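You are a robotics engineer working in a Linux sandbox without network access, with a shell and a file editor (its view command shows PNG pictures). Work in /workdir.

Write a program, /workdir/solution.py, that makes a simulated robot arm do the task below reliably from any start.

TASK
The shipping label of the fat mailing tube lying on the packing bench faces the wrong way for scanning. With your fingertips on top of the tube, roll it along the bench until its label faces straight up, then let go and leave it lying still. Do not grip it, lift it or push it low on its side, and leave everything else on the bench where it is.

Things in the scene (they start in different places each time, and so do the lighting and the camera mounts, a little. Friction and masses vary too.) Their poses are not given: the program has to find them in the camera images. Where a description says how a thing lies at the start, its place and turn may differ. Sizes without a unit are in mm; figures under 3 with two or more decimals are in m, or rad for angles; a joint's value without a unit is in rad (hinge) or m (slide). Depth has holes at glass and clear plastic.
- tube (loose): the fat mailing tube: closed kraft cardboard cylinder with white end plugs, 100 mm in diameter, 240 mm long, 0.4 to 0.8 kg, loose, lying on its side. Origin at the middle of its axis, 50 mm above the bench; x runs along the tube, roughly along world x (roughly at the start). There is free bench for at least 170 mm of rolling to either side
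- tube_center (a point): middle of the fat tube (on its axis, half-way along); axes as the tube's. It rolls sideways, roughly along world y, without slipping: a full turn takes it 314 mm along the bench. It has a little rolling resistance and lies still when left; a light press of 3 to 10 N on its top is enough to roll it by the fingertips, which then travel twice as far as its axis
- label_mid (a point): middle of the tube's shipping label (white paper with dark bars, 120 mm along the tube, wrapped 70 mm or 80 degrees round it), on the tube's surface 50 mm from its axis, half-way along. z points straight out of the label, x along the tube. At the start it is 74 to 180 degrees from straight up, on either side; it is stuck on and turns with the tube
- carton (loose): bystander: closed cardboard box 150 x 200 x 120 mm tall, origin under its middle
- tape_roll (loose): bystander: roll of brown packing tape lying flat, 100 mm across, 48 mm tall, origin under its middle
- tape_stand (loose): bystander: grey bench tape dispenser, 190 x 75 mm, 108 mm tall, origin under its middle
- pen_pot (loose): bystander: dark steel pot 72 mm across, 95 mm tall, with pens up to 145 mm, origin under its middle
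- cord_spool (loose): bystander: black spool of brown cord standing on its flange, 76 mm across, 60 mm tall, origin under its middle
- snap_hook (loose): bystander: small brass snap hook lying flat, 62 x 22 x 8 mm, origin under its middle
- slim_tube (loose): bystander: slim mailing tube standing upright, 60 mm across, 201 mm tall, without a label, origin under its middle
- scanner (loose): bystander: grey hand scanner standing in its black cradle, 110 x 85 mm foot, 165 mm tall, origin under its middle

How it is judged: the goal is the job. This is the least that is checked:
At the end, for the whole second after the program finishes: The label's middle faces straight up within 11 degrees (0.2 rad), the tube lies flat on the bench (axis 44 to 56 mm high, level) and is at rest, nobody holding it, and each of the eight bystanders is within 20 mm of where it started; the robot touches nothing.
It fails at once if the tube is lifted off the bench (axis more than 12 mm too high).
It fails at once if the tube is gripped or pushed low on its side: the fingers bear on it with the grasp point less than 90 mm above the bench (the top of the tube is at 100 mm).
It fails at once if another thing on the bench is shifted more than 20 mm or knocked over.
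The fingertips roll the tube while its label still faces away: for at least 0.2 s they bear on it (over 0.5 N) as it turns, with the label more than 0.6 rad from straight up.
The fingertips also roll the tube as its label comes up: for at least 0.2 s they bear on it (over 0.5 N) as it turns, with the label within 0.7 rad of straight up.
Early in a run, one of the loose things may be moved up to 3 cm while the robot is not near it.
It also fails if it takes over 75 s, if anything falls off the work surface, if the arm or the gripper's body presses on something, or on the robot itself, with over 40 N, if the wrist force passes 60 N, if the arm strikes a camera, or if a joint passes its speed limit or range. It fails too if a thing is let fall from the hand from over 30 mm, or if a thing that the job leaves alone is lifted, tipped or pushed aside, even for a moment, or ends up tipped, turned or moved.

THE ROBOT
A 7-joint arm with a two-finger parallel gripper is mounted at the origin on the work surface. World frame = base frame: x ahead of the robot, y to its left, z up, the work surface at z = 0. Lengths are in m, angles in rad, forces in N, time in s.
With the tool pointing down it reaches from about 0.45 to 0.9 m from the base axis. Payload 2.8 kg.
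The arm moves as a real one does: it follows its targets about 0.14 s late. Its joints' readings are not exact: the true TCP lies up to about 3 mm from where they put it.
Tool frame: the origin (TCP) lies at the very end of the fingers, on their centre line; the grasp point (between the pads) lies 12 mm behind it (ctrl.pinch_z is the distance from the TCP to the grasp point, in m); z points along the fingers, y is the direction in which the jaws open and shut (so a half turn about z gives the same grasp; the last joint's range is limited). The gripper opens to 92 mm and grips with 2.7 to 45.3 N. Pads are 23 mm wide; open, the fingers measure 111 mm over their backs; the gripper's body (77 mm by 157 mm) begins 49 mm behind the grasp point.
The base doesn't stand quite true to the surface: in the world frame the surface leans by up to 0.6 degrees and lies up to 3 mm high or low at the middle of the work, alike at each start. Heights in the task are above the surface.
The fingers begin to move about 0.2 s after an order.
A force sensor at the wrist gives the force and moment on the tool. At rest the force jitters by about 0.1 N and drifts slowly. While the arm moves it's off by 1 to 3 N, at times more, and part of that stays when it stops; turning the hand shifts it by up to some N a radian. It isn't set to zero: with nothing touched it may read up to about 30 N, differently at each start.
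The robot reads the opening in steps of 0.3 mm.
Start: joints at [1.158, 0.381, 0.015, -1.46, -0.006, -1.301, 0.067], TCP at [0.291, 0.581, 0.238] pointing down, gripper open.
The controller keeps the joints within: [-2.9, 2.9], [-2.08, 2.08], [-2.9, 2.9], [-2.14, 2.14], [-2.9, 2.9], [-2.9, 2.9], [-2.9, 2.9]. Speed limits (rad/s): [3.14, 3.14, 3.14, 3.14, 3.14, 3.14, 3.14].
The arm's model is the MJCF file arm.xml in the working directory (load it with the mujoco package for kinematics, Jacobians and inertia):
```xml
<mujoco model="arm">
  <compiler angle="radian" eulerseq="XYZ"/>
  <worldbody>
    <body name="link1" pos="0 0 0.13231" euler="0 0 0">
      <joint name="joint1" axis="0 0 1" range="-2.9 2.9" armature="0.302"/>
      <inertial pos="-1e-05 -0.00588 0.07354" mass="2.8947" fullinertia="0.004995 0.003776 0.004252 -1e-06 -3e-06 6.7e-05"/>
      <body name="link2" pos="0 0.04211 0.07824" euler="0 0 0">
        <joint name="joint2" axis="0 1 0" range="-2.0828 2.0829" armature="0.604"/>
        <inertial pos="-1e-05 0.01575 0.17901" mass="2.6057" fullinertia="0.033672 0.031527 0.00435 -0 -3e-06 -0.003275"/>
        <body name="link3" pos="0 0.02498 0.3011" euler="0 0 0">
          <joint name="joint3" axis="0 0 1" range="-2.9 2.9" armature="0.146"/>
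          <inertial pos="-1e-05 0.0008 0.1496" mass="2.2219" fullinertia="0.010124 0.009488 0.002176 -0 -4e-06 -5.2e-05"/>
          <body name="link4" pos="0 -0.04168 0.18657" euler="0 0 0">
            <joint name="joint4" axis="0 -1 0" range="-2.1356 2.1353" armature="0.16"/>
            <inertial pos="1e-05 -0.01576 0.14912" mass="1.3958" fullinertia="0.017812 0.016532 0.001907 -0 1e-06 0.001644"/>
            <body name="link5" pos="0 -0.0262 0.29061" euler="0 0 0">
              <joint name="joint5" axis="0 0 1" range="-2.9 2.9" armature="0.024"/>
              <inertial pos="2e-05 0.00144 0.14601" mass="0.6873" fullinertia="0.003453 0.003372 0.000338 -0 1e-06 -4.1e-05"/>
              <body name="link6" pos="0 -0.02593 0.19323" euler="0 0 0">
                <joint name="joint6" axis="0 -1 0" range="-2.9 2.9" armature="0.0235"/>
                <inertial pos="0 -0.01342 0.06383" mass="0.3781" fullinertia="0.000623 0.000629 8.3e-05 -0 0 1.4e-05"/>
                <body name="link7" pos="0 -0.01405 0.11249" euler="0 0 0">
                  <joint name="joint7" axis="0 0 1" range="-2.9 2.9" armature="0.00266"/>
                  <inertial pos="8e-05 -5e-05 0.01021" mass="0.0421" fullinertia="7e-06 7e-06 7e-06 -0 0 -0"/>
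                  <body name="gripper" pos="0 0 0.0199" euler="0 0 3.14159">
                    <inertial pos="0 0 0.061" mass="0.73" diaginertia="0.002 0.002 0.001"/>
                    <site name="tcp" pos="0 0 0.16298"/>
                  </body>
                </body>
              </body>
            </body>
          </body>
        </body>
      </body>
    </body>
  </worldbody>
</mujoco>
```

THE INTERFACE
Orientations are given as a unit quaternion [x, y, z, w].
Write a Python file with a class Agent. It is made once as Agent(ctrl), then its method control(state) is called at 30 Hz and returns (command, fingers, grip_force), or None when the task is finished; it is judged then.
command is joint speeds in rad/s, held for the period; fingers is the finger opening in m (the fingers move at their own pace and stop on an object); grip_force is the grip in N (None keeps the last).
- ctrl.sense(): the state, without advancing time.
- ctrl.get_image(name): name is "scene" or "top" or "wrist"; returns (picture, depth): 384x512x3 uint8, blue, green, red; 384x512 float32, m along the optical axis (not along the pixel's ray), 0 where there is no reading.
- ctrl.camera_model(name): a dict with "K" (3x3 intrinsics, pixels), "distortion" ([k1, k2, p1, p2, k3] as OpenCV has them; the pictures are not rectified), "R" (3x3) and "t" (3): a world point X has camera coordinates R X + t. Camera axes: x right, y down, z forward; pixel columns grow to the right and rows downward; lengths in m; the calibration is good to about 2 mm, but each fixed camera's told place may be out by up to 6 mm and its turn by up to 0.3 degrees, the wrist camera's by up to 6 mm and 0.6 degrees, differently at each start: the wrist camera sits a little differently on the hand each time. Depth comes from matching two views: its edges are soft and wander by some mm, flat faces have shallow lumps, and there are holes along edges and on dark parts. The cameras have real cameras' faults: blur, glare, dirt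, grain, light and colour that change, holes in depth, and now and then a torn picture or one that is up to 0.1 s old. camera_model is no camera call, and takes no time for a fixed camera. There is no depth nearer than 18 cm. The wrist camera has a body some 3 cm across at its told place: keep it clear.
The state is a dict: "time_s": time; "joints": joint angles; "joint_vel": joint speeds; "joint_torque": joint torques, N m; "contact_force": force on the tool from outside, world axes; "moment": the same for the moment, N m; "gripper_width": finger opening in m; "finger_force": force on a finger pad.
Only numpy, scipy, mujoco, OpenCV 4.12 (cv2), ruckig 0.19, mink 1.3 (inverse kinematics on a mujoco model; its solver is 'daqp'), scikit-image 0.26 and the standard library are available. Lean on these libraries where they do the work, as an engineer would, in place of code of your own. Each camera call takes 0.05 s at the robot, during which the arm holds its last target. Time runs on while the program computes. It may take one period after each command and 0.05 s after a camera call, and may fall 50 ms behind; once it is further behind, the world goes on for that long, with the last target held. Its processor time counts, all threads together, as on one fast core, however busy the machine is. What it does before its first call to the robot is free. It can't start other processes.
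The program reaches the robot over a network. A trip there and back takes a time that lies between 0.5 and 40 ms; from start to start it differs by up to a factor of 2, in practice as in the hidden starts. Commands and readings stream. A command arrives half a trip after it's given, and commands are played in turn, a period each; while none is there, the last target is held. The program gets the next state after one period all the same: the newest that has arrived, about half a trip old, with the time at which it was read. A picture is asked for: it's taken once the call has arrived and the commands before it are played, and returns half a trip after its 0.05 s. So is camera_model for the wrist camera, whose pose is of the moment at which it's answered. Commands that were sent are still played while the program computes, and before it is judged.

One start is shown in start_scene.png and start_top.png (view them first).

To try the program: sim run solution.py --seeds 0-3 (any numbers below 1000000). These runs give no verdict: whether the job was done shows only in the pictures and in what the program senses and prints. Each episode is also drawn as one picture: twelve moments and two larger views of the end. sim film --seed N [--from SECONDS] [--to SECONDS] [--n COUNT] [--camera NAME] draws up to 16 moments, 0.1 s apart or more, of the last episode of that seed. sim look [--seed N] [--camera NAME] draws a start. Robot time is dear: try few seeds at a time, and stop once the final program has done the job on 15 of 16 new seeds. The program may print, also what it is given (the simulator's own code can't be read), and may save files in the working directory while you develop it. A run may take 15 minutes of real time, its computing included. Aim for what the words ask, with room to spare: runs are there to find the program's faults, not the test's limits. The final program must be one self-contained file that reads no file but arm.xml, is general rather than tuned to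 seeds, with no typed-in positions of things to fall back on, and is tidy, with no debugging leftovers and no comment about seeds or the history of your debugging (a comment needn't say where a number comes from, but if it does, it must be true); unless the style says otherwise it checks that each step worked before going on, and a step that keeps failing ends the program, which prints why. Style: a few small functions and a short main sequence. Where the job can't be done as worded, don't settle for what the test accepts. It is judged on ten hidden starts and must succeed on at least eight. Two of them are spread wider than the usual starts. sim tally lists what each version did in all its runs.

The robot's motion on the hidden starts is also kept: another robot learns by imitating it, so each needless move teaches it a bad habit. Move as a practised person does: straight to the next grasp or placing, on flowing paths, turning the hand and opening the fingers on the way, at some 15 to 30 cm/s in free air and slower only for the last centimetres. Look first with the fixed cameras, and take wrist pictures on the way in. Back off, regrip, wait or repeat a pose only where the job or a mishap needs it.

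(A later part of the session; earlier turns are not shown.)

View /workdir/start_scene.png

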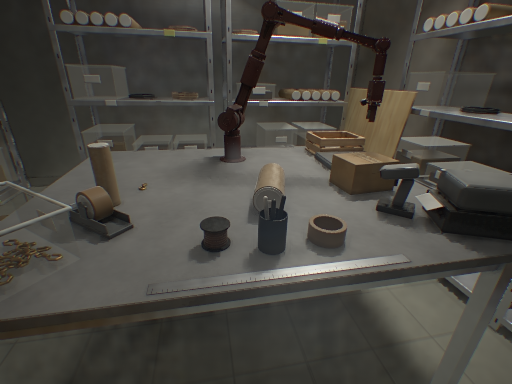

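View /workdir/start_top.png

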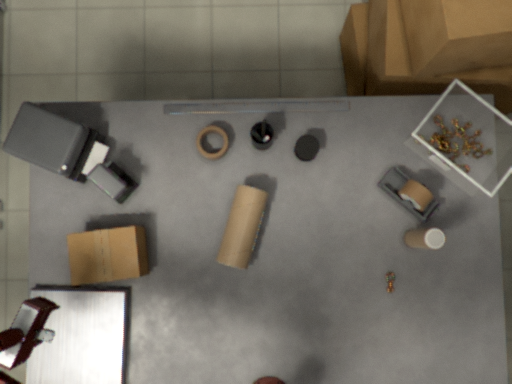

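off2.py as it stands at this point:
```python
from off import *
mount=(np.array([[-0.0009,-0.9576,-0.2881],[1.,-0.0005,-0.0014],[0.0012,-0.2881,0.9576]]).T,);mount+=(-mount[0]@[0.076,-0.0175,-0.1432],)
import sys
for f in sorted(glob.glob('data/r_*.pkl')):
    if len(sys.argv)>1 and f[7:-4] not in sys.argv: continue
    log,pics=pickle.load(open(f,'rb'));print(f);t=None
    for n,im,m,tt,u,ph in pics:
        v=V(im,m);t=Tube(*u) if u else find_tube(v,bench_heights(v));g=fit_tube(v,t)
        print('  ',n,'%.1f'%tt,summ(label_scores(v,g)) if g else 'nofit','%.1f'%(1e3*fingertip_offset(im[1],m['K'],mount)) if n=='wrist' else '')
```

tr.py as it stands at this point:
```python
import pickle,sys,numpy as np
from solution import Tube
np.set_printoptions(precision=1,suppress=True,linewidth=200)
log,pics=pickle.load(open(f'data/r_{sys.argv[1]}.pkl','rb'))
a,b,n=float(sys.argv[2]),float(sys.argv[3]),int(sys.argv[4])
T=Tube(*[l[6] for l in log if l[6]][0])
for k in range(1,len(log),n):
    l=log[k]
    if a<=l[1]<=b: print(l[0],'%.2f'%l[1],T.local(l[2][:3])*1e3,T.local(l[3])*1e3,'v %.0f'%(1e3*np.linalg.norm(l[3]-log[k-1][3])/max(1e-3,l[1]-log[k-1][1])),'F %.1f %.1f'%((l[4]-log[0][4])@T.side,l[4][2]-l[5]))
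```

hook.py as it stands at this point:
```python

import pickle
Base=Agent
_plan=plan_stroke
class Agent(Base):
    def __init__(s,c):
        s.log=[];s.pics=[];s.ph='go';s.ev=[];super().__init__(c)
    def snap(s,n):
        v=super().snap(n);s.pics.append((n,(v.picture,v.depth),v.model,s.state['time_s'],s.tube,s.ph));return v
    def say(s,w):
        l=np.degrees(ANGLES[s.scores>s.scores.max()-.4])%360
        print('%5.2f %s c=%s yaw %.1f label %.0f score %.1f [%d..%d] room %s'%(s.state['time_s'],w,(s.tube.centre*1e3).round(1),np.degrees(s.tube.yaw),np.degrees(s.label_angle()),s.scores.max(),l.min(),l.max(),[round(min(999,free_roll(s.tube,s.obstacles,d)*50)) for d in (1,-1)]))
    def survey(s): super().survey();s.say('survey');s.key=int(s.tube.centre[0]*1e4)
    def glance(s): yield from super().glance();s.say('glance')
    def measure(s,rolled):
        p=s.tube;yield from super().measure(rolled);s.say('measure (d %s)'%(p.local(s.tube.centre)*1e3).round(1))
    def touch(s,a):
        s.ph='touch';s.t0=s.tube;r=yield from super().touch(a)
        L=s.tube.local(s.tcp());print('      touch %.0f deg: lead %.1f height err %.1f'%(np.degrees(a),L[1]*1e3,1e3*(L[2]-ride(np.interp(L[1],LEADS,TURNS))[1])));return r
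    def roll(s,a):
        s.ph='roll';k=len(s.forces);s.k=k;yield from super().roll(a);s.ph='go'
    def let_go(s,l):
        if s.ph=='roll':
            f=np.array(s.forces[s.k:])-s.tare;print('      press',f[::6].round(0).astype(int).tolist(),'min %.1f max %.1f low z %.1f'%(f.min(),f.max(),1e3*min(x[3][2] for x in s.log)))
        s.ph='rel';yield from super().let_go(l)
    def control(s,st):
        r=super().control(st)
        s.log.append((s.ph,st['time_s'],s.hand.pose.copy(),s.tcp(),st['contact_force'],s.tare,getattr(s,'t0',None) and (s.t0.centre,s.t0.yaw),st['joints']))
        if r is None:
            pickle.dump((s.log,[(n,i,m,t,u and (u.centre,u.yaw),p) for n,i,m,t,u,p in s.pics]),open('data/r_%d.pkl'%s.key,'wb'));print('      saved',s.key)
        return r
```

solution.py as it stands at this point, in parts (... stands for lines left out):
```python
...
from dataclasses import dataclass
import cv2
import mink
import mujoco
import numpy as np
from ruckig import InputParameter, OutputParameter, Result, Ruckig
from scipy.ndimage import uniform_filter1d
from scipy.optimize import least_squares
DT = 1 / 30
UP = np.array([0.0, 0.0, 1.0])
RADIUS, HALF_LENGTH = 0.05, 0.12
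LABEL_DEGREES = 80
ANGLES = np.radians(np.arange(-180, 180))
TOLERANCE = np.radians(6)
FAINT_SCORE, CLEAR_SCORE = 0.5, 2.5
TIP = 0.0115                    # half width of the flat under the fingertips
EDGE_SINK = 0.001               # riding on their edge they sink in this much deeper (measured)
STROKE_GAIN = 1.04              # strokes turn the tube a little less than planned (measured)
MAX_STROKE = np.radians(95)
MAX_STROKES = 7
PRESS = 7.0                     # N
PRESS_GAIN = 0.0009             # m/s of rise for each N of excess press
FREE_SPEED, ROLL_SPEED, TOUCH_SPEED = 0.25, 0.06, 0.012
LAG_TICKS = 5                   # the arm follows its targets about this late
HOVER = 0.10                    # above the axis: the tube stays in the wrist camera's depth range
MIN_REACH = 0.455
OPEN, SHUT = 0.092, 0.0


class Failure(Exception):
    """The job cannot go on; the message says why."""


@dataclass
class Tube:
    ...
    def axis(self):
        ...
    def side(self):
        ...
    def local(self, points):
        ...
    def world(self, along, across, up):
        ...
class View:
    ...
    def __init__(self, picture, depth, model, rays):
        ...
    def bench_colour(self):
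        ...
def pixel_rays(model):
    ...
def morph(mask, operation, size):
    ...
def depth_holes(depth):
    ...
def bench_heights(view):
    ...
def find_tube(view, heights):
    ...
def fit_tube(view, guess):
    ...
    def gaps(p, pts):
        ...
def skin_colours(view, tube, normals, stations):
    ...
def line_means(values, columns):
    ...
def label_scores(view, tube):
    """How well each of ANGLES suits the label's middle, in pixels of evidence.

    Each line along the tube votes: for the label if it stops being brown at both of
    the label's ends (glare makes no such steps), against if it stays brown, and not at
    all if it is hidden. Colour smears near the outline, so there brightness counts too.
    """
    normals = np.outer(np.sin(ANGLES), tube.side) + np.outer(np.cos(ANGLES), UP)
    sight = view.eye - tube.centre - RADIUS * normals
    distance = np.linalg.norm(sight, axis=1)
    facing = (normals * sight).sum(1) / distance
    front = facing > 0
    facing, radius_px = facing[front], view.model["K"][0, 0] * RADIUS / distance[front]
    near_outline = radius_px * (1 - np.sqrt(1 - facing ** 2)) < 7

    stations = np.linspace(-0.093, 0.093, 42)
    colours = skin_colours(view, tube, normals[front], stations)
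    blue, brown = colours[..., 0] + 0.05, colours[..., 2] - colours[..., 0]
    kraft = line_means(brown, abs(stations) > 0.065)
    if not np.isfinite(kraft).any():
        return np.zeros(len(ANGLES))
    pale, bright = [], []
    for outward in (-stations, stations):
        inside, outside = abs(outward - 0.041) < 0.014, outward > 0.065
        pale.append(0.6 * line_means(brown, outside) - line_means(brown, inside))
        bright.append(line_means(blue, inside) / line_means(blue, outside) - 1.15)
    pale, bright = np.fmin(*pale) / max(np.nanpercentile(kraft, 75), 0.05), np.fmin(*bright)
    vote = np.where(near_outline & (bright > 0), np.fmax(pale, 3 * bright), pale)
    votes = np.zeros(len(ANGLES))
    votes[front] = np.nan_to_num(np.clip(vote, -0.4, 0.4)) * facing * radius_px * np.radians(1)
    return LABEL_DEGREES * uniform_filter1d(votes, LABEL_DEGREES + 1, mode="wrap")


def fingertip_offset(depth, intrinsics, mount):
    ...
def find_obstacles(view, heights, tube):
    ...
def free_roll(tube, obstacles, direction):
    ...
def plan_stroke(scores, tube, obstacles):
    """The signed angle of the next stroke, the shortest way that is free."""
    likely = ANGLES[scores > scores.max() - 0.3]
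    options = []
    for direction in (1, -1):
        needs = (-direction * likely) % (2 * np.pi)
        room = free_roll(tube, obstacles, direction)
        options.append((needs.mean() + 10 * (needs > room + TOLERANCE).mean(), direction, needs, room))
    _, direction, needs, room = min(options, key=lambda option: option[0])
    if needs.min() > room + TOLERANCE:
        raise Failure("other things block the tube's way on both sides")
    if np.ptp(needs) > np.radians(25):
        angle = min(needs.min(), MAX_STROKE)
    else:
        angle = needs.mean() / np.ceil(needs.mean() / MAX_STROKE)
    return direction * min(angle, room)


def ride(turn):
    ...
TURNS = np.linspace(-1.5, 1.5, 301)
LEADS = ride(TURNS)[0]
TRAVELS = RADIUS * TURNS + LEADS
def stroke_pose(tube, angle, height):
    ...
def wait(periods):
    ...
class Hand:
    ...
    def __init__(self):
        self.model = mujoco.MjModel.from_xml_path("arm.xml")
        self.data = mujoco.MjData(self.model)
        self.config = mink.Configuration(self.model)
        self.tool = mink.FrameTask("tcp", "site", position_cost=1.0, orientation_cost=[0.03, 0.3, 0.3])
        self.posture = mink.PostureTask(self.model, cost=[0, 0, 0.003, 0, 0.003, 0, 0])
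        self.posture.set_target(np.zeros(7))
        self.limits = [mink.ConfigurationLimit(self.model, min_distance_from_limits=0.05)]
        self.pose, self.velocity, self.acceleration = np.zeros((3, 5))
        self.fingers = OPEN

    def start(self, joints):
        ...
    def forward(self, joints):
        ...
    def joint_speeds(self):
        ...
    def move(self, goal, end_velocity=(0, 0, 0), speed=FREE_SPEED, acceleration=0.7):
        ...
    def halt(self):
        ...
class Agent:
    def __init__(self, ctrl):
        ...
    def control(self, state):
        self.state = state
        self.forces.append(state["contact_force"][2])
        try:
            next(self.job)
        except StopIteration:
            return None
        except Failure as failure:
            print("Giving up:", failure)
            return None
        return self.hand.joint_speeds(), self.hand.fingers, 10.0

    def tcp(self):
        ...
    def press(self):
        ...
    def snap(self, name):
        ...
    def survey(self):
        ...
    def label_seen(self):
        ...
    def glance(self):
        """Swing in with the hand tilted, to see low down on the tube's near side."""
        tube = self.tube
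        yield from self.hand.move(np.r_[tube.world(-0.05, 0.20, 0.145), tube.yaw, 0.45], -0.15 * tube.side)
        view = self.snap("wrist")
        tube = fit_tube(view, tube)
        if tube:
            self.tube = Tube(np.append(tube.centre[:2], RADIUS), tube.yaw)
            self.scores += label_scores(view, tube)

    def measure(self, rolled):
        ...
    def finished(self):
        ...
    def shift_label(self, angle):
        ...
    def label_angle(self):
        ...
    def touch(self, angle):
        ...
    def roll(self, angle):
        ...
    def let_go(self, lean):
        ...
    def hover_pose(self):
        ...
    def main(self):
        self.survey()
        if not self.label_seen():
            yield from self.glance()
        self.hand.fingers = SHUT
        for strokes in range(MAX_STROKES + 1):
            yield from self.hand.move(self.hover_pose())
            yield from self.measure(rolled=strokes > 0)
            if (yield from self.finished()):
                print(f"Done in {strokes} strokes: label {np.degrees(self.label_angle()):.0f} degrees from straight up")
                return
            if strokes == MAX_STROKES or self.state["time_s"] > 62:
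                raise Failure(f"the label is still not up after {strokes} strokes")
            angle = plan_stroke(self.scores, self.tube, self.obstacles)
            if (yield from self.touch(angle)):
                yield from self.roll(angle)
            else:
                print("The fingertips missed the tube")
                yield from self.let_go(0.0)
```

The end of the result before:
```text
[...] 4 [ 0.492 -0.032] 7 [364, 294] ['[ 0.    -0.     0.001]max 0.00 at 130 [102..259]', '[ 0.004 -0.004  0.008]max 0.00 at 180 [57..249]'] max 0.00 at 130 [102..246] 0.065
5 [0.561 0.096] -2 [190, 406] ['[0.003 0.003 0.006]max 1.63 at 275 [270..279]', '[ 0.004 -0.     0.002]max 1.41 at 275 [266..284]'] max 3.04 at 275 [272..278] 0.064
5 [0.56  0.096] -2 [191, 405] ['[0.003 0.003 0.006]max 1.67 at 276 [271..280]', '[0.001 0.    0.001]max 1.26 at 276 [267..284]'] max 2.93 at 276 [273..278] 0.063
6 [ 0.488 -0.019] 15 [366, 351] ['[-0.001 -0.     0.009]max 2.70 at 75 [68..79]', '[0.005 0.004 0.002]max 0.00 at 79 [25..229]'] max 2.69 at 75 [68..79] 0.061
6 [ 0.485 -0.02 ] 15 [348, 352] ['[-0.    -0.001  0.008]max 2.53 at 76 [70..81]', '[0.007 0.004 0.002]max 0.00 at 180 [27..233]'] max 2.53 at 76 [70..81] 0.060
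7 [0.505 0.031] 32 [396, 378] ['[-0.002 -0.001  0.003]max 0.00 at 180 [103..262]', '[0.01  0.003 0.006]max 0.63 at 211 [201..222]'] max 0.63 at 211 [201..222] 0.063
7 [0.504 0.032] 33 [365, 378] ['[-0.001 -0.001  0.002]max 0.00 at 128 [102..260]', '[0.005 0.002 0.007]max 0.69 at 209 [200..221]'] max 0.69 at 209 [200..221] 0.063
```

```bash
cd /workdir; python - <<'E'
s=open('solution.py').read()
def rep(a,b):
    global s
    assert s.count(a)==1,a
    s=s.replace(a,b)
rep('''    pale, bright = np.fmin(*pale) /''','''    one_ended = np.isnan(pale).any(0)
    pale, bright = np.fmin(*pale) /''')
rep('''    votes = np.zeros(len(ANGLES))
    votes[front] = np.nan_to_num(np.clip(vote, -0.4, 0.4)) * facing * radius_px * np.radians(1)
''','''    vote = np.nan_to_num(np.clip(vote, -0.4, np.where(one_ended, 0.2, 0.4)))
    votes = np.zeros(len(ANGLES))
    votes[front] = vote * np.minimum(facing * radius_px * np.radians(1), 0.4)
''')
rep("0.5, 2.5","0.5, 1.5")
rep("        self.fingers = OPEN\n","")
rep("        self.hand.fingers = SHUT\n","")
rep("OPEN, SHUT = 0.092, 0.0\n","SHUT, GRIP = 0.0, 10.0\n")
rep("self.hand.fingers, 10.0","SHUT, GRIP")
rep("tube.world(-0.05, 0.20, 0.145), tube.yaw, 0.45]","tube.world(-0.035, 0.19, 0.145), tube.yaw, 0.48]")
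rep("scores.max() - 0.3]","scores.max() - 0.25]")
open('solution.py','w').write(s)
E
sed -i 's/s.scores.max()-.4/s.scores.max()-.25/' hook.py; sed -i 's/s.max()-.4/s.max()-.25/' off.py
OMP_NUM_THREADS=1 python off2.py; cat solution.py hook.py > dev.py; sim run dev.py --seeds 2-3; sim run dev.py --seeds 8-11
```

```text
data/r_4097.pkl
   top 0.0 max 0.55 at 272 [267..275] 
   scene 0.0 max 0.23 at 273 [97..286] 
   wrist 3.7 max 0.60 at 272 [270..275] 1.0
   wrist 10.1 max 6.55 at 354 [352..356] 0.7
   wrist 13.8 max 11.56 at 6 [5..8] 0.7
   wrist 17.8 max 10.81 at 358 [0..359] 0.7
data/r_4900.pkl
   top 0.0 max 0.00 at 130 [108..257] 
   scene 0.0 max 0.00 at 180 [63..240] 
   wrist 2.1 max 0.51 at 160 [150..166] 0.0
   wrist 3.3 max 0.00 at 180 [129..297] -2.7
   wrist 9.1 max 6.02 at 80 [78..82] -3.2
   wrist 14.6 max 12.23 at 2 [1..4] -2.7
data/r_5047.pkl
   top 0.0 max 0.00 at 180 [107..258] 
   scene 0.0 max 0.68 at 211 [206..219] 
   wrist 3.1 max 0.00 at 180 [115..263] -0.2
   wrist 8.7 max 1.86 at 278 [275..280] 0.2
   wrist 14.4 max 8.34 at 357 [355..359] 0.2
data/r_5573.pkl
   top 0.0 max 0.16 at 111 [106..252] 
   scene 0.0 max 0.00 at 241 [68..265] 
   wrist 2.4 max 6.55 at 115 [112..117] 0.0
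   wrist 3.6 max 2.75 at 114 [112..116] 3.7
   wrist 9.0 max 10.84 at 56 [54..57] 3.7
   wrist 14.3 max 11.44 at 1 [0..3] 4.2
data/r_5609.pkl
   top 0.0 max 1.63 at 275 [272..277] 
   scene 0.0 max 1.21 at 276 [271..281] 
   wrist 2.8 max 1.65 at 277 [274..280] -4.7
   wrist 8.6 max 7.84 at 357 [356..359] -4.7
data/r_5643.pkl
   top 0.0 max 0.00 at 180 [113..258] 
   scene 0.0 max 0.00 at 180 [127..302] 
   wrist 2.2 max 1.71 at 48 [42..57] 0.0
   wrist 3.4 max 0.16 at 130 [124..285] 3.7
   wrist 9.5 max 9.68 at 64 [59..66] 3.2
   wrist 14.6 max 12.38 at 2 [1..4] 2.7
data/r_5884.pkl
   top 0.0 max 0.00 at 124 [101..254] 
   scene 0.0 max 0.66 at 223 [213..230] 
   wrist 2.5 max 0.00 at 132 [119..268] 2.5
   wrist 8.1 max 2.16 at 284 [281..287] 1.7
   wrist 13.9 max 5.87 at 355 [353..357] 2.7
seed 2: ran (43.23 s)
  peaks (forces smoothed over 0.04 s; joint_speed as a share of its limit): {'wrist_N': 11.35, 'joint_speed': 0.26}
  printed:
     0.00 survey c=[564.3 -54.6  50. ] yaw -25.2 label -180 score 0.0 [128..258] room [345, 296]
     2.27 glance c=[571.6 -46.8  50. ] yaw -25.4 label 158 score 0.3 [152..169] room [335, 306]
     3.46 measure (d [ 0.5 -0.1  3.7]) c=[572.1 -47.1  53.7] yaw -25.3 label 158 score 0.2 [149..254] room [335, 306]
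          touch 95 deg: lead -43.1 height err 0.0
          press [4, 5, 8, 9, 9, 9, 6, 10, 8, 8, 7, 9, 6, 6, 6] min 3.9 max 10.8 low z 89.8
     9.88 measure (d [  0.8 -15.4  -0.8]) c=[603.3  17.1  52.9] yaw -25.0 label -120 score 0.1 [227..277] room [263, 377]
          touch 83 deg: lead -38.6 height err 4.8
          press [4, 8, 8, 7, 7, 2, 2, 3, 4, 3, 3, 3, 3, 3] min 1.4 max 8.3 low z 89.8
    15.39 measure (d [19.5 -7.6 -0.1]) c=[649.1  69.4  52.9] yaw -24.6 label -45 score 0.9 [309..317] room [196, 443]
          touch 47 deg: lead -23.3 height err 0.1
          press [5, 10, 10, 9, 8, 7, 7, 6, 7] min 3.8 max 10.7 low z 89.8
    20.11 measure (d [11.6 -2.5 -0.1]) c=[676.4 101.1  52.8] yaw -24.7 label -87 score -1.7 [262..278] room [156, 484]
          touch 90 deg: lead -40.8 height err -0.0
          press [4, 8, 6, 9, 8, 7, 10, 9, 8, 7, 7, 6, 6, 5, 7] min 3.7 max 9.7 low z 89.8
    26.37 measure (d [-31.6  -4.   -1.3]) c=[680.4 185.5  51.5] yaw -23.7 label 85 score 6.3 [82..87] room [76, 561]
          touch -84 deg: lead 34.4 height err 1.5
          press [3, 9, 9, 9, 9, 10, 10, 9, 8, 8, 6, 7, 6, 5] min 3.1 max 12.9 low z 89.8
    32.02 measure (d [12.6 22.8  1.3]) c=[668.5 127.   52.9] yaw -23.6 label 18 score 10.1 [17..20] room [134, 503]
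          touch -18 deg: lead 5.1 height err -0.1
          press [3, 10, 9, 8, 4] min 2.2 max 10.8 low z 89.3
    36.00 measure (d [16.4 14.2  0.2]) c=[682.1 117.2  53.1] yaw -23.8 label -82 score 1.5 [276..279] room [138, 500]
          touch 82 deg: lead -37.7 height err -0.8
          press [4, 8, 8, 8, 7, 7, 8, 8, 7, 7, 8, 6, 6, 7] min 4.1 max 10.9 low z 89.3
    41.88 measure (d [-29.9  -5.4  -1.6]) c=[682.9 193.   51.5] yaw -23.0 label 90 score 6.4 [86..93] room [67, 569]
    Giving up: the label is still not up after 7 strokes
          saved 5643
seed 3: ran (11.7 s)
  peaks (forces smoothed over 0.04 s; joint_speed as a share of its limit): {'wrist_N': 11.14, 'joint_speed': 0.24}
  printed:
     0.00 survey c=[ 409.7 -122.8   50. ] yaw 0.6 label -88 score 0.8 [268..275] room [443, 219]
     3.74 measure (d [22.2 -5.7  8. ]) c=[ 432.  -128.3   58. ] yaw 1.7 label -88 score 1.0 [270..274] room [448, 214]
          touch 88 deg: lead -40.8 height err -1.5
          press [4, 6, 9, 9, 8, 8, 12, 9, 7, 6, 7, 8, 4, 4, 1] min 1.2 max 11.8 low z 94.4
     9.99 measure (d [ 0.7 -0.3  0.2]) c=[430.4 -50.   58.2] yaw 1.3 label -3 score 6.6 [355..359] room [370, 292]
    10.34 measure (d [-0.1 -0.1 -0.1]) c=[430.3 -50.1  58.1] yaw 1.2 label -3 score 6.4 [355..359] room [370, 292]
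    Done in 1 strokes: label -3 degrees from straight up
          saved 4097
seed 2 drawn, picture: /workdir/pics/film_19_2.png
seed 3 drawn, picture: /workdir/pics/film_19_3.png
2 run
seed 8: ran (14.37 s)
  peaks (forces smoothed over 0.04 s; joint_speed as a share of its limit): {'wrist_N': 20.79, 'joint_speed': 0.25}
  printed:
     0.00 survey c=[460.5  60.   50. ] yaw 2.8 label 89 score 1.2 [84..93] room [248, 377]
     2.71 measure (d [18.9  2.5  4.2]) c=[479.3  63.4  54.2] yaw 3.7 label 102 score 2.5 [99..106] room [244, 417]
          touch -51 deg: lead 18.6 height err -0.3
          press [4, 6, 10, 15, 9, 7, 7, 6, 3, 4, 6] min 2.9 max 19.9 low z 100.0
     7.79 measure (d [-2.8  2.2  0.8]) c=[479.4  17.6  55. ] yaw 2.9 label 47 score 9.9 [46..49] room [291, 371]
          touch -48 deg: lead 18.1 height err -1.3
          press [6, 8, 12, 17, 9, 6, 4, 4, 4, 6] min 2.8 max 21.0 low z 99.4
    12.68 measure (d [-1.4 -0.2  1. ]) c=[480.3 -27.8  56. ] yaw 2.5 label -3 score 11.6 [356..359] room [336, 326]
    13.03 measure (d [-0.1  0.2 -0.1]) c=[480.2 -27.6  55.9] yaw 2.5 label -2 score 11.6 [356..359] room [336, 326]
    Done in 2 strokes: label -2 degrees from straight up
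          saved 4605
seed 9: ran (15.8 s)
  peaks (forces smoothed over 0.04 s; joint_speed as a share of its limit): {'wrist_N': 14.15, 'joint_speed': 0.45}
  printed:
     0.00 survey c=[456.   36.4  50. ] yaw 15.1 label 127 score 0.0 [108..218] room [315, 382]
     1.94 glance c=[466.3  41.7  50. ] yaw 16.1 label 131 score 4.2 [123..135] room [311, 383]
     3.12 measure (d [ 1.2 -0.1  5.1]) c=[467.4  41.9  55.1] yaw 15.9 label 130 score 2.6 [125..133] room [311, 383]
          touch -65 deg: lead 25.3 height err -1.5
          press [5, 9, 11, 8, 12, 7, 7, 7, 7, 5, 6, 6] min 4.5 max 16.0 low z 98.5
     8.68 measure (d [-1.2  3.6  0.6]) c=[481.8 -12.8  55.7] yaw 15.4 label 67 score 9.5 [65..69] room [368, 327]
          touch -67 deg: lead 26.2 height err -2.1
          press [4, 8, 11, 9, 14, 8, 8, 8, 8, 8, 7, 5, 6] min 4.0 max 13.9 low z 98.0
    14.09 measure (d [-0.4  2.4  1.8]) c=[497.4 -71.   57.5] yaw 15.0 label 1 score 12.4 [0..2] room [429, 267]
    14.44 measure (d [-0.2  0.9 -0.3]) c=[497.  -70.2  57.2] yaw 15.0 label 1 score 12.4 [0..2] room [428, 268]
    Done in 2 strokes: label 1 degrees from straight up
          saved 4560
seed 10: ran (24.17 s)
  peaks (forces smoothed over 0.04 s; joint_speed as a share of its limit): {'wrist_N': 13.47, 'joint_speed': 0.26}
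  printed:
     0.00 survey c=[547.5 -58.6  50. ] yaw -20.3 label -180 score 0.0 [116..256] room [408, 363]
     2.27 glance c=[539.5 -62.3  50. ] yaw -20.0 label -180 score 0.0 [159..256] room [415, 358]
     3.69 measure (d [2.  1.7 1.9]) c=[541.9 -61.5  51.9] yaw -19.8 label 179 score 0.0 [154..260] room [413, 360]
          touch 95 deg: lead -43.1 height err 1.3
          press [4, 7, 8, 11, 12, 9, 6, 10, 7, 7, 7, 9, 5, 6, 7, 7] min 3.7 max 12.4 low z 88.9
     9.97 measure (d [ 0.5 -9.5 -0.9]) c=[568.6  11.3  51. ] yaw -19.5 label -91 score 0.1 [241..275] room [336, 437]
          touch 85 deg: lead -39.7 height err 4.2
          press [4, 6, 8, 8, 7, 5, 6, 7, 6, 6, 7, 5, 4, 5] min 3.6 max 9.0 low z 88.9
    15.66 measure (d [ 0.1 -5.1  0.2]) c=[592.3  77.9  51.1] yaw -19.4 label -17 score 9.6 [342..345] room [265, 508]
          touch 16 deg: lead -10.3 height err 2.3
          press [3, 9, 8, 7, 7] min 3.5 max 10.1 low z 88.9
    19.18 measure (d [ 0.7 -5.5  0.1]) c=[595.6  84.9  51.2] yaw -19.4 label -7 score 11.1 [351..354] room [258, 516]
          touch 7 deg: lead -6.4 height err 2.2
          press [6, 10, 9] min 5.5 max 10.6 low z 88.9
    22.47 measure (d [-0.3 -1.5  0.2]) c=[596.7  88.9  51.4] yaw -19.3 label -2 score 11.7 [0..359] room [254, 520]
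    22.82 measure (d [ 0.2  0.1 -0.1]) c=[596.8  88.9  51.3] yaw -19.3 label -2 score 11.6 [0..359] room [254, 520]
    Done in 4 strokes: label -2 degrees from straight up
          saved 5475
seed 11: ran (14.68 s)
  peaks (forces smoothed over 0.04 s; joint_speed as a share of its limit): {'wrist_N': 13.42, 'joint_speed': 0.4}
  printed:
     0.00 survey c=[ 454. -109.   50.] yaw -39.7 label -92 score 0.5 [256..280] room [203, 999]
     3.67 measure (d [-13.3  -0.4   2.5]) c=[ 443.5 -100.9   52.5] yaw -38.4 label -103 score 0.1 [142..264] room [303, 999]
          touch 95 deg: lead -42.9 height err 1.7
          press [4, 6, 7, 9, 11, 7, 13, 7, 7, 8, 5, 6, 7] min 3.7 max 14.7 low z 90.8
     9.43 measure (d [ -0.1 -11.1  -0.1]) c=[490.6 -41.3  52.4] yaw -37.5 label -20 score 10.1 [338..342] room [226, 999]
          touch 20 deg: lead -11.0 height err 2.3
          press [6, 12, 9, 7, 7] min 6.2 max 12.2 low z 90.8
    12.97 measure (d [ 0.3 -2.2  0.2]) c=[499.6 -30.   52.6] yaw -37.5 label -4 score 11.9 [355..359] room [212, 999]
    13.33 measure (d [ 0.   0.2 -0.1]) c=[499.8 -29.9  52.5] yaw -37.5 label -4 score 12.0 [355..359] room [211, 999]
    Done in 2 strokes: label -4 degrees from straight up
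          saved 4539
seed 8 drawn, picture: /workdir/pics/film_23_8.png
seed 9 drawn, picture: /workdir/pics/film_23_9.png
seed 10 drawn, picture: /workdir/pics/film_23_10.png
seed 11 drawn, picture: /workdir/pics/film_23_11.png
4 run
```

```bash
cd /workdir; cat > wp.py <<'E'
import pickle,cv2,numpy as np,sys
W=[]
for k in sys.argv[1:]:
    log,pics=pickle.load(open(f'data/r_{k}.pkl','rb'))
    for p in pics:
        if p[0]=='wrist':
            im=p[1][0].copy();cv2.putText(im,'%s %.1f'%(k,p[3]),(5,20),0,.6,(0,255,255),2);W.append(im)
while len(W)%4:W.append(W[0]*0)
cv2.imwrite('a.png',np.vstack([np.hstack(W[i:i+4]) for i in range(0,len(W),4)]))
E
python wp.py 5643; python off2.py 5643; python tr.py 5475 3.5 10.2 3
```

View /workdir/a.png

View /workdir/pics/film_19_2.png

```text
data/r_5643.pkl
   top 0.0 max 0.00 at 180 [113..258] 
   scene 0.0 max 0.00 at 180 [127..302] 
   wrist 2.3 max 0.33 at 158 [152..169] 4.2
   wrist 3.5 max 0.20 at 283 [124..290] 3.7
   wrist 9.9 max 0.24 at 124 [117..271] 3.7
   wrist 15.4 max 0.85 at 315 [307..317] 3.7
   wrist 20.1 max 0.00 at 180 [129..275] 4.2
   wrist 26.4 max 6.28 at 85 [82..87] 3.7
   wrist 32.0 max 10.09 at 18 [17..20] 3.2
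   wrist 36.0 max 1.52 at 278 [276..279] 3.2
   wrist 41.9 max 6.39 at 90 [86..93] 3.7
go 3.59 [ -2.1 -41.4  98.1] [ -1.9 -47.1 102.1] v 57 F -0.6 10.0
touch 3.69 [ -2.1 -41.3  98.1] [ -1.9 -46.9 100.7] v 18 F -0.3 0.3
touch 3.84 [ -1.8 -41.1  96.5] [ -1.9 -41.5 100. ] v 30 F -0.6 0.4
touch 3.94 [ -1.5 -40.8  89.8] [ -1.6 -41.6  99.7] v 13 F 0.1 -0.0
touch 4.04 [ -1.1 -40.6  77.9] [ -0.9 -42.9  96.8] v 53 F 0.5 0.1
touch 4.14 [ -0.8 -40.3  64.6] [ -0.3 -44.1  87.7] v 109 F 0.1 -0.3
touch 4.24 [ -0.5 -40.1  53.8] [ -0.2 -43.7  75. ] v 131 F 0.5 0.2
touch 4.34 [ -0.2 -39.8  48.8] [ -0.1 -44.   62.7] v 114 F -0.8 -0.4
touch 4.44 [  0.  -39.7  47.1] [  0.2 -43.9  54.3] v 66 F -1.1 -0.8
touch 4.54 [  0.  -39.7  45.9] [  0.6 -43.5  50.4] v 28 F -0.5 -0.3
touch 4.64 [  0.  -39.7  44.7] [  0.9 -43.   48.6] v 16 F -0.3 0.0
touch 4.74 [  0.  -39.7  43.5] [  0.9 -42.6  47.4] v 13 F -0.2 -0.4
touch 4.84 [  0.  -39.7  42.3] [  0.9 -42.3  46.1] v 13 F -0.2 0.1
touch 4.94 [  0.  -39.7  41.1] [  0.8 -42.3  44.9] v 12 F 0.0 -0.1
touch 5.04 [  0.  -39.7  39.9] [  0.8 -42.4  43.6] v 12 F -0.6 -0.1
touch 5.14 [  0.  -39.7  38.7] [  0.8 -42.4  42.4] v 12 F -0.6 -0.2
touch 5.24 [  0.  -39.7  37.5] [  0.8 -42.4  41.2] v 12 F -0.2 0.0
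touch 5.34 [  0.  -39.7  36.3] [  0.8 -42.5  40.1] v 9 F -0.5 1.0
touch 5.44 [  0.  -39.7  35.1] [  1.  -42.9  39.3] v 9 F -1.5 2.9
roll 5.54 [  0.3 -39.   34.8] [  1.2 -44.1  38.5] v 21 F -1.5 3.8
roll 5.64 [  1.3 -36.6  34.8] [  1.3 -46.1  37.6] v 8 F -1.4 5.0
roll 5.74 [  2.  -32.7  35.8] [  1.3 -45.7  37. ] v 9 F -3.9 8.1
roll 5.84 [  2.1 -27.3  37.5] [  1.8 -43.4  37.3] v 34 F -4.1 8.0
roll 5.94 [  1.9 -21.1  39.3] [  2.3 -39.3  38.6] v 48 F -3.4 9.1
roll 6.04 [  1.7 -14.7  41. ] [  2.5 -33.9  40.2] v 60 F -3.0 10.6
roll 6.14 [ 1.6 -8.4 42.7] [  2.6 -27.9  41.9] v 64 F -4.2 11.0
roll 6.24 [ 1.4 -2.1 44.3] [  2.6 -21.5  43.6] v 66 F -4.0 12.2
roll 6.34 [ 1.2  4.2 45.8] [  2.7 -14.7  45.3] v 71 F -2.9 11.7
roll 6.44 [ 1.  10.5 47. ] [ 2.6 -7.8 46.9] v 72 F -2.8 10.7
roll 6.54 [ 0.8 16.8 48. ] [ 2.4 -0.8 48.3] v 72 F -1.3 8.0
roll 6.64 [ 0.6 23.1 49.1] [ 2.2  6.9 49.4] v 82 F -0.4 6.4
roll 6.74 [ 0.4 29.4 49.1] [ 2.1 14.8 50.3] v 82 F -0.8 5.8
roll 6.84 [ 0.2 35.7 49.3] [ 2.1 23.  51.9] v 75 F -0.7 11.3
roll 6.94 [ 0.  42.  49.6] [ 2.1 29.5 52.2] v 63 F -0.5 9.8
roll 7.04 [-0.2 48.3 49.7] [ 2.  35.7 52.3] v 64 F 0.3 8.1
roll 7.14 [-0.4 54.6 49.7] [ 1.9 42.1 52.3] v 64 F -0.7 6.9
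roll 7.24 [-0.6 60.9 49.7] [ 1.9 48.5 52.3] v 64 F -0.6 7.2
roll 7.34 [-0.7 67.3 49.8] [ 1.8 54.8 52.2] v 64 F -0.3 7.4
roll 7.44 [-0.9 73.6 49.7] [ 1.8 61.2 52.2] v 64 F 0.1 6.9
roll 7.54 [-1.1 79.9 49.2] [ 1.7 67.6 52.2] v 64 F -0.2 7.3
roll 7.64 [-1.3 86.2 48.2] [ 1.7 74.  52.1] v 64 F -0.4 8.0
roll 7.74 [-1.5 92.5 47.8] [ 1.6 80.5 51.8] v 65 F -0.3 9.4
roll 7.84 [-1.7 98.8 46.9] [ 1.6 87.5 51.1] v 75 F -0.2 5.3
roll 7.94 [ -1.9 105.1  45.6] [ 1.1 94.4 49.7] v 66 F -0.1 6.0
roll 8.04 [ -2.1 111.4  44.2] [  1.  100.8  48.7] v 65 F 0.2 5.7
roll 8.14 [ -2.  117.1  42.8] [  0.9 107.3  47.6] v 67 F 1.4 5.8
roll 8.24 [ -1.5 121.3  41.4] [  0.7 114.3  46.4] v 72 F 1.1 6.0
roll 8.34 [ -0.5 124.1  40.4] [  0.7 119.9  45. ] v 49 F 1.4 6.5
roll 8.44 [ -0.  125.1  40. ] [  0.8 124.1  43.8] v 39 F 1.8 7.5
rel 8.54 [  0.  125.3  40.1] [  0.9 126.7  42.9] v 21 F 1.9 7.0
rel 8.64 [  0.  125.6  40.7] [  0.9 127.8  42.5] v 8 F 1.9 7.6
rel 8.74 [  0. 126.  42.] [  1.  128.3  42.5] v 4 F 1.4 5.7
rel 8.84 [  0.  126.4  43.8] [  0.9 128.4  42.8] v 3 F 0.8 4.3
rel 8.94 [ -0.  126.9  45.8] [  0.5 128.   43.3] v 9 F 0.5 2.7
rel 9.04 [ -0.  126.9  49.3] [  0.2 127.3  44.1] v 15 F 0.7 1.2
rel 9.14 [ -0.  126.9  57.8] [ -0.8 125.   45.8] v 37 F 0.6 -0.3
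go 9.24 [ -0.4 126.   70.9] [ -1.1 122.2  51.9] v 85 F -0.7 -0.7
go 9.34 [ -1.2 120.8  84.7] [  0.3 122.7  63.4] v 129 F -0.8 -0.8
go 9.44 [ -0.4 110.8  95.1] [  0.8 121.5  77.4] v 144 F -0.9 -0.3
go 9.54 [ 0.8 99.6 99.4] [  0.4 115.8  90.1] v 146 F 0.6 0.4
go 9.64 [  1.1  90.8 100. ] [  1.5 104.7  98.4] v 136 F 0.6 0.0
go 9.74 [  0.1  87.3 100. ] [  3.5  93.6 102.5] v 114 F -0.3 0.4
go 9.84 [ -0.  87. 100.] [  4.5  83.6 102.9] v 85 F -0.4 0.2
go 9.94 [ -0.  87. 100.] [  2.4  80.9 102.5] v 14 F -0.9 0.0
touch 10.09 [-0.4 86.1 99.3] [  0.5  86.  101.9] v 31 F 0.6 -0.2
touch 10.19 [-1.2 81.  94.7] [  0.8  85.  101.5] v 17 F -0.1 0.2
```

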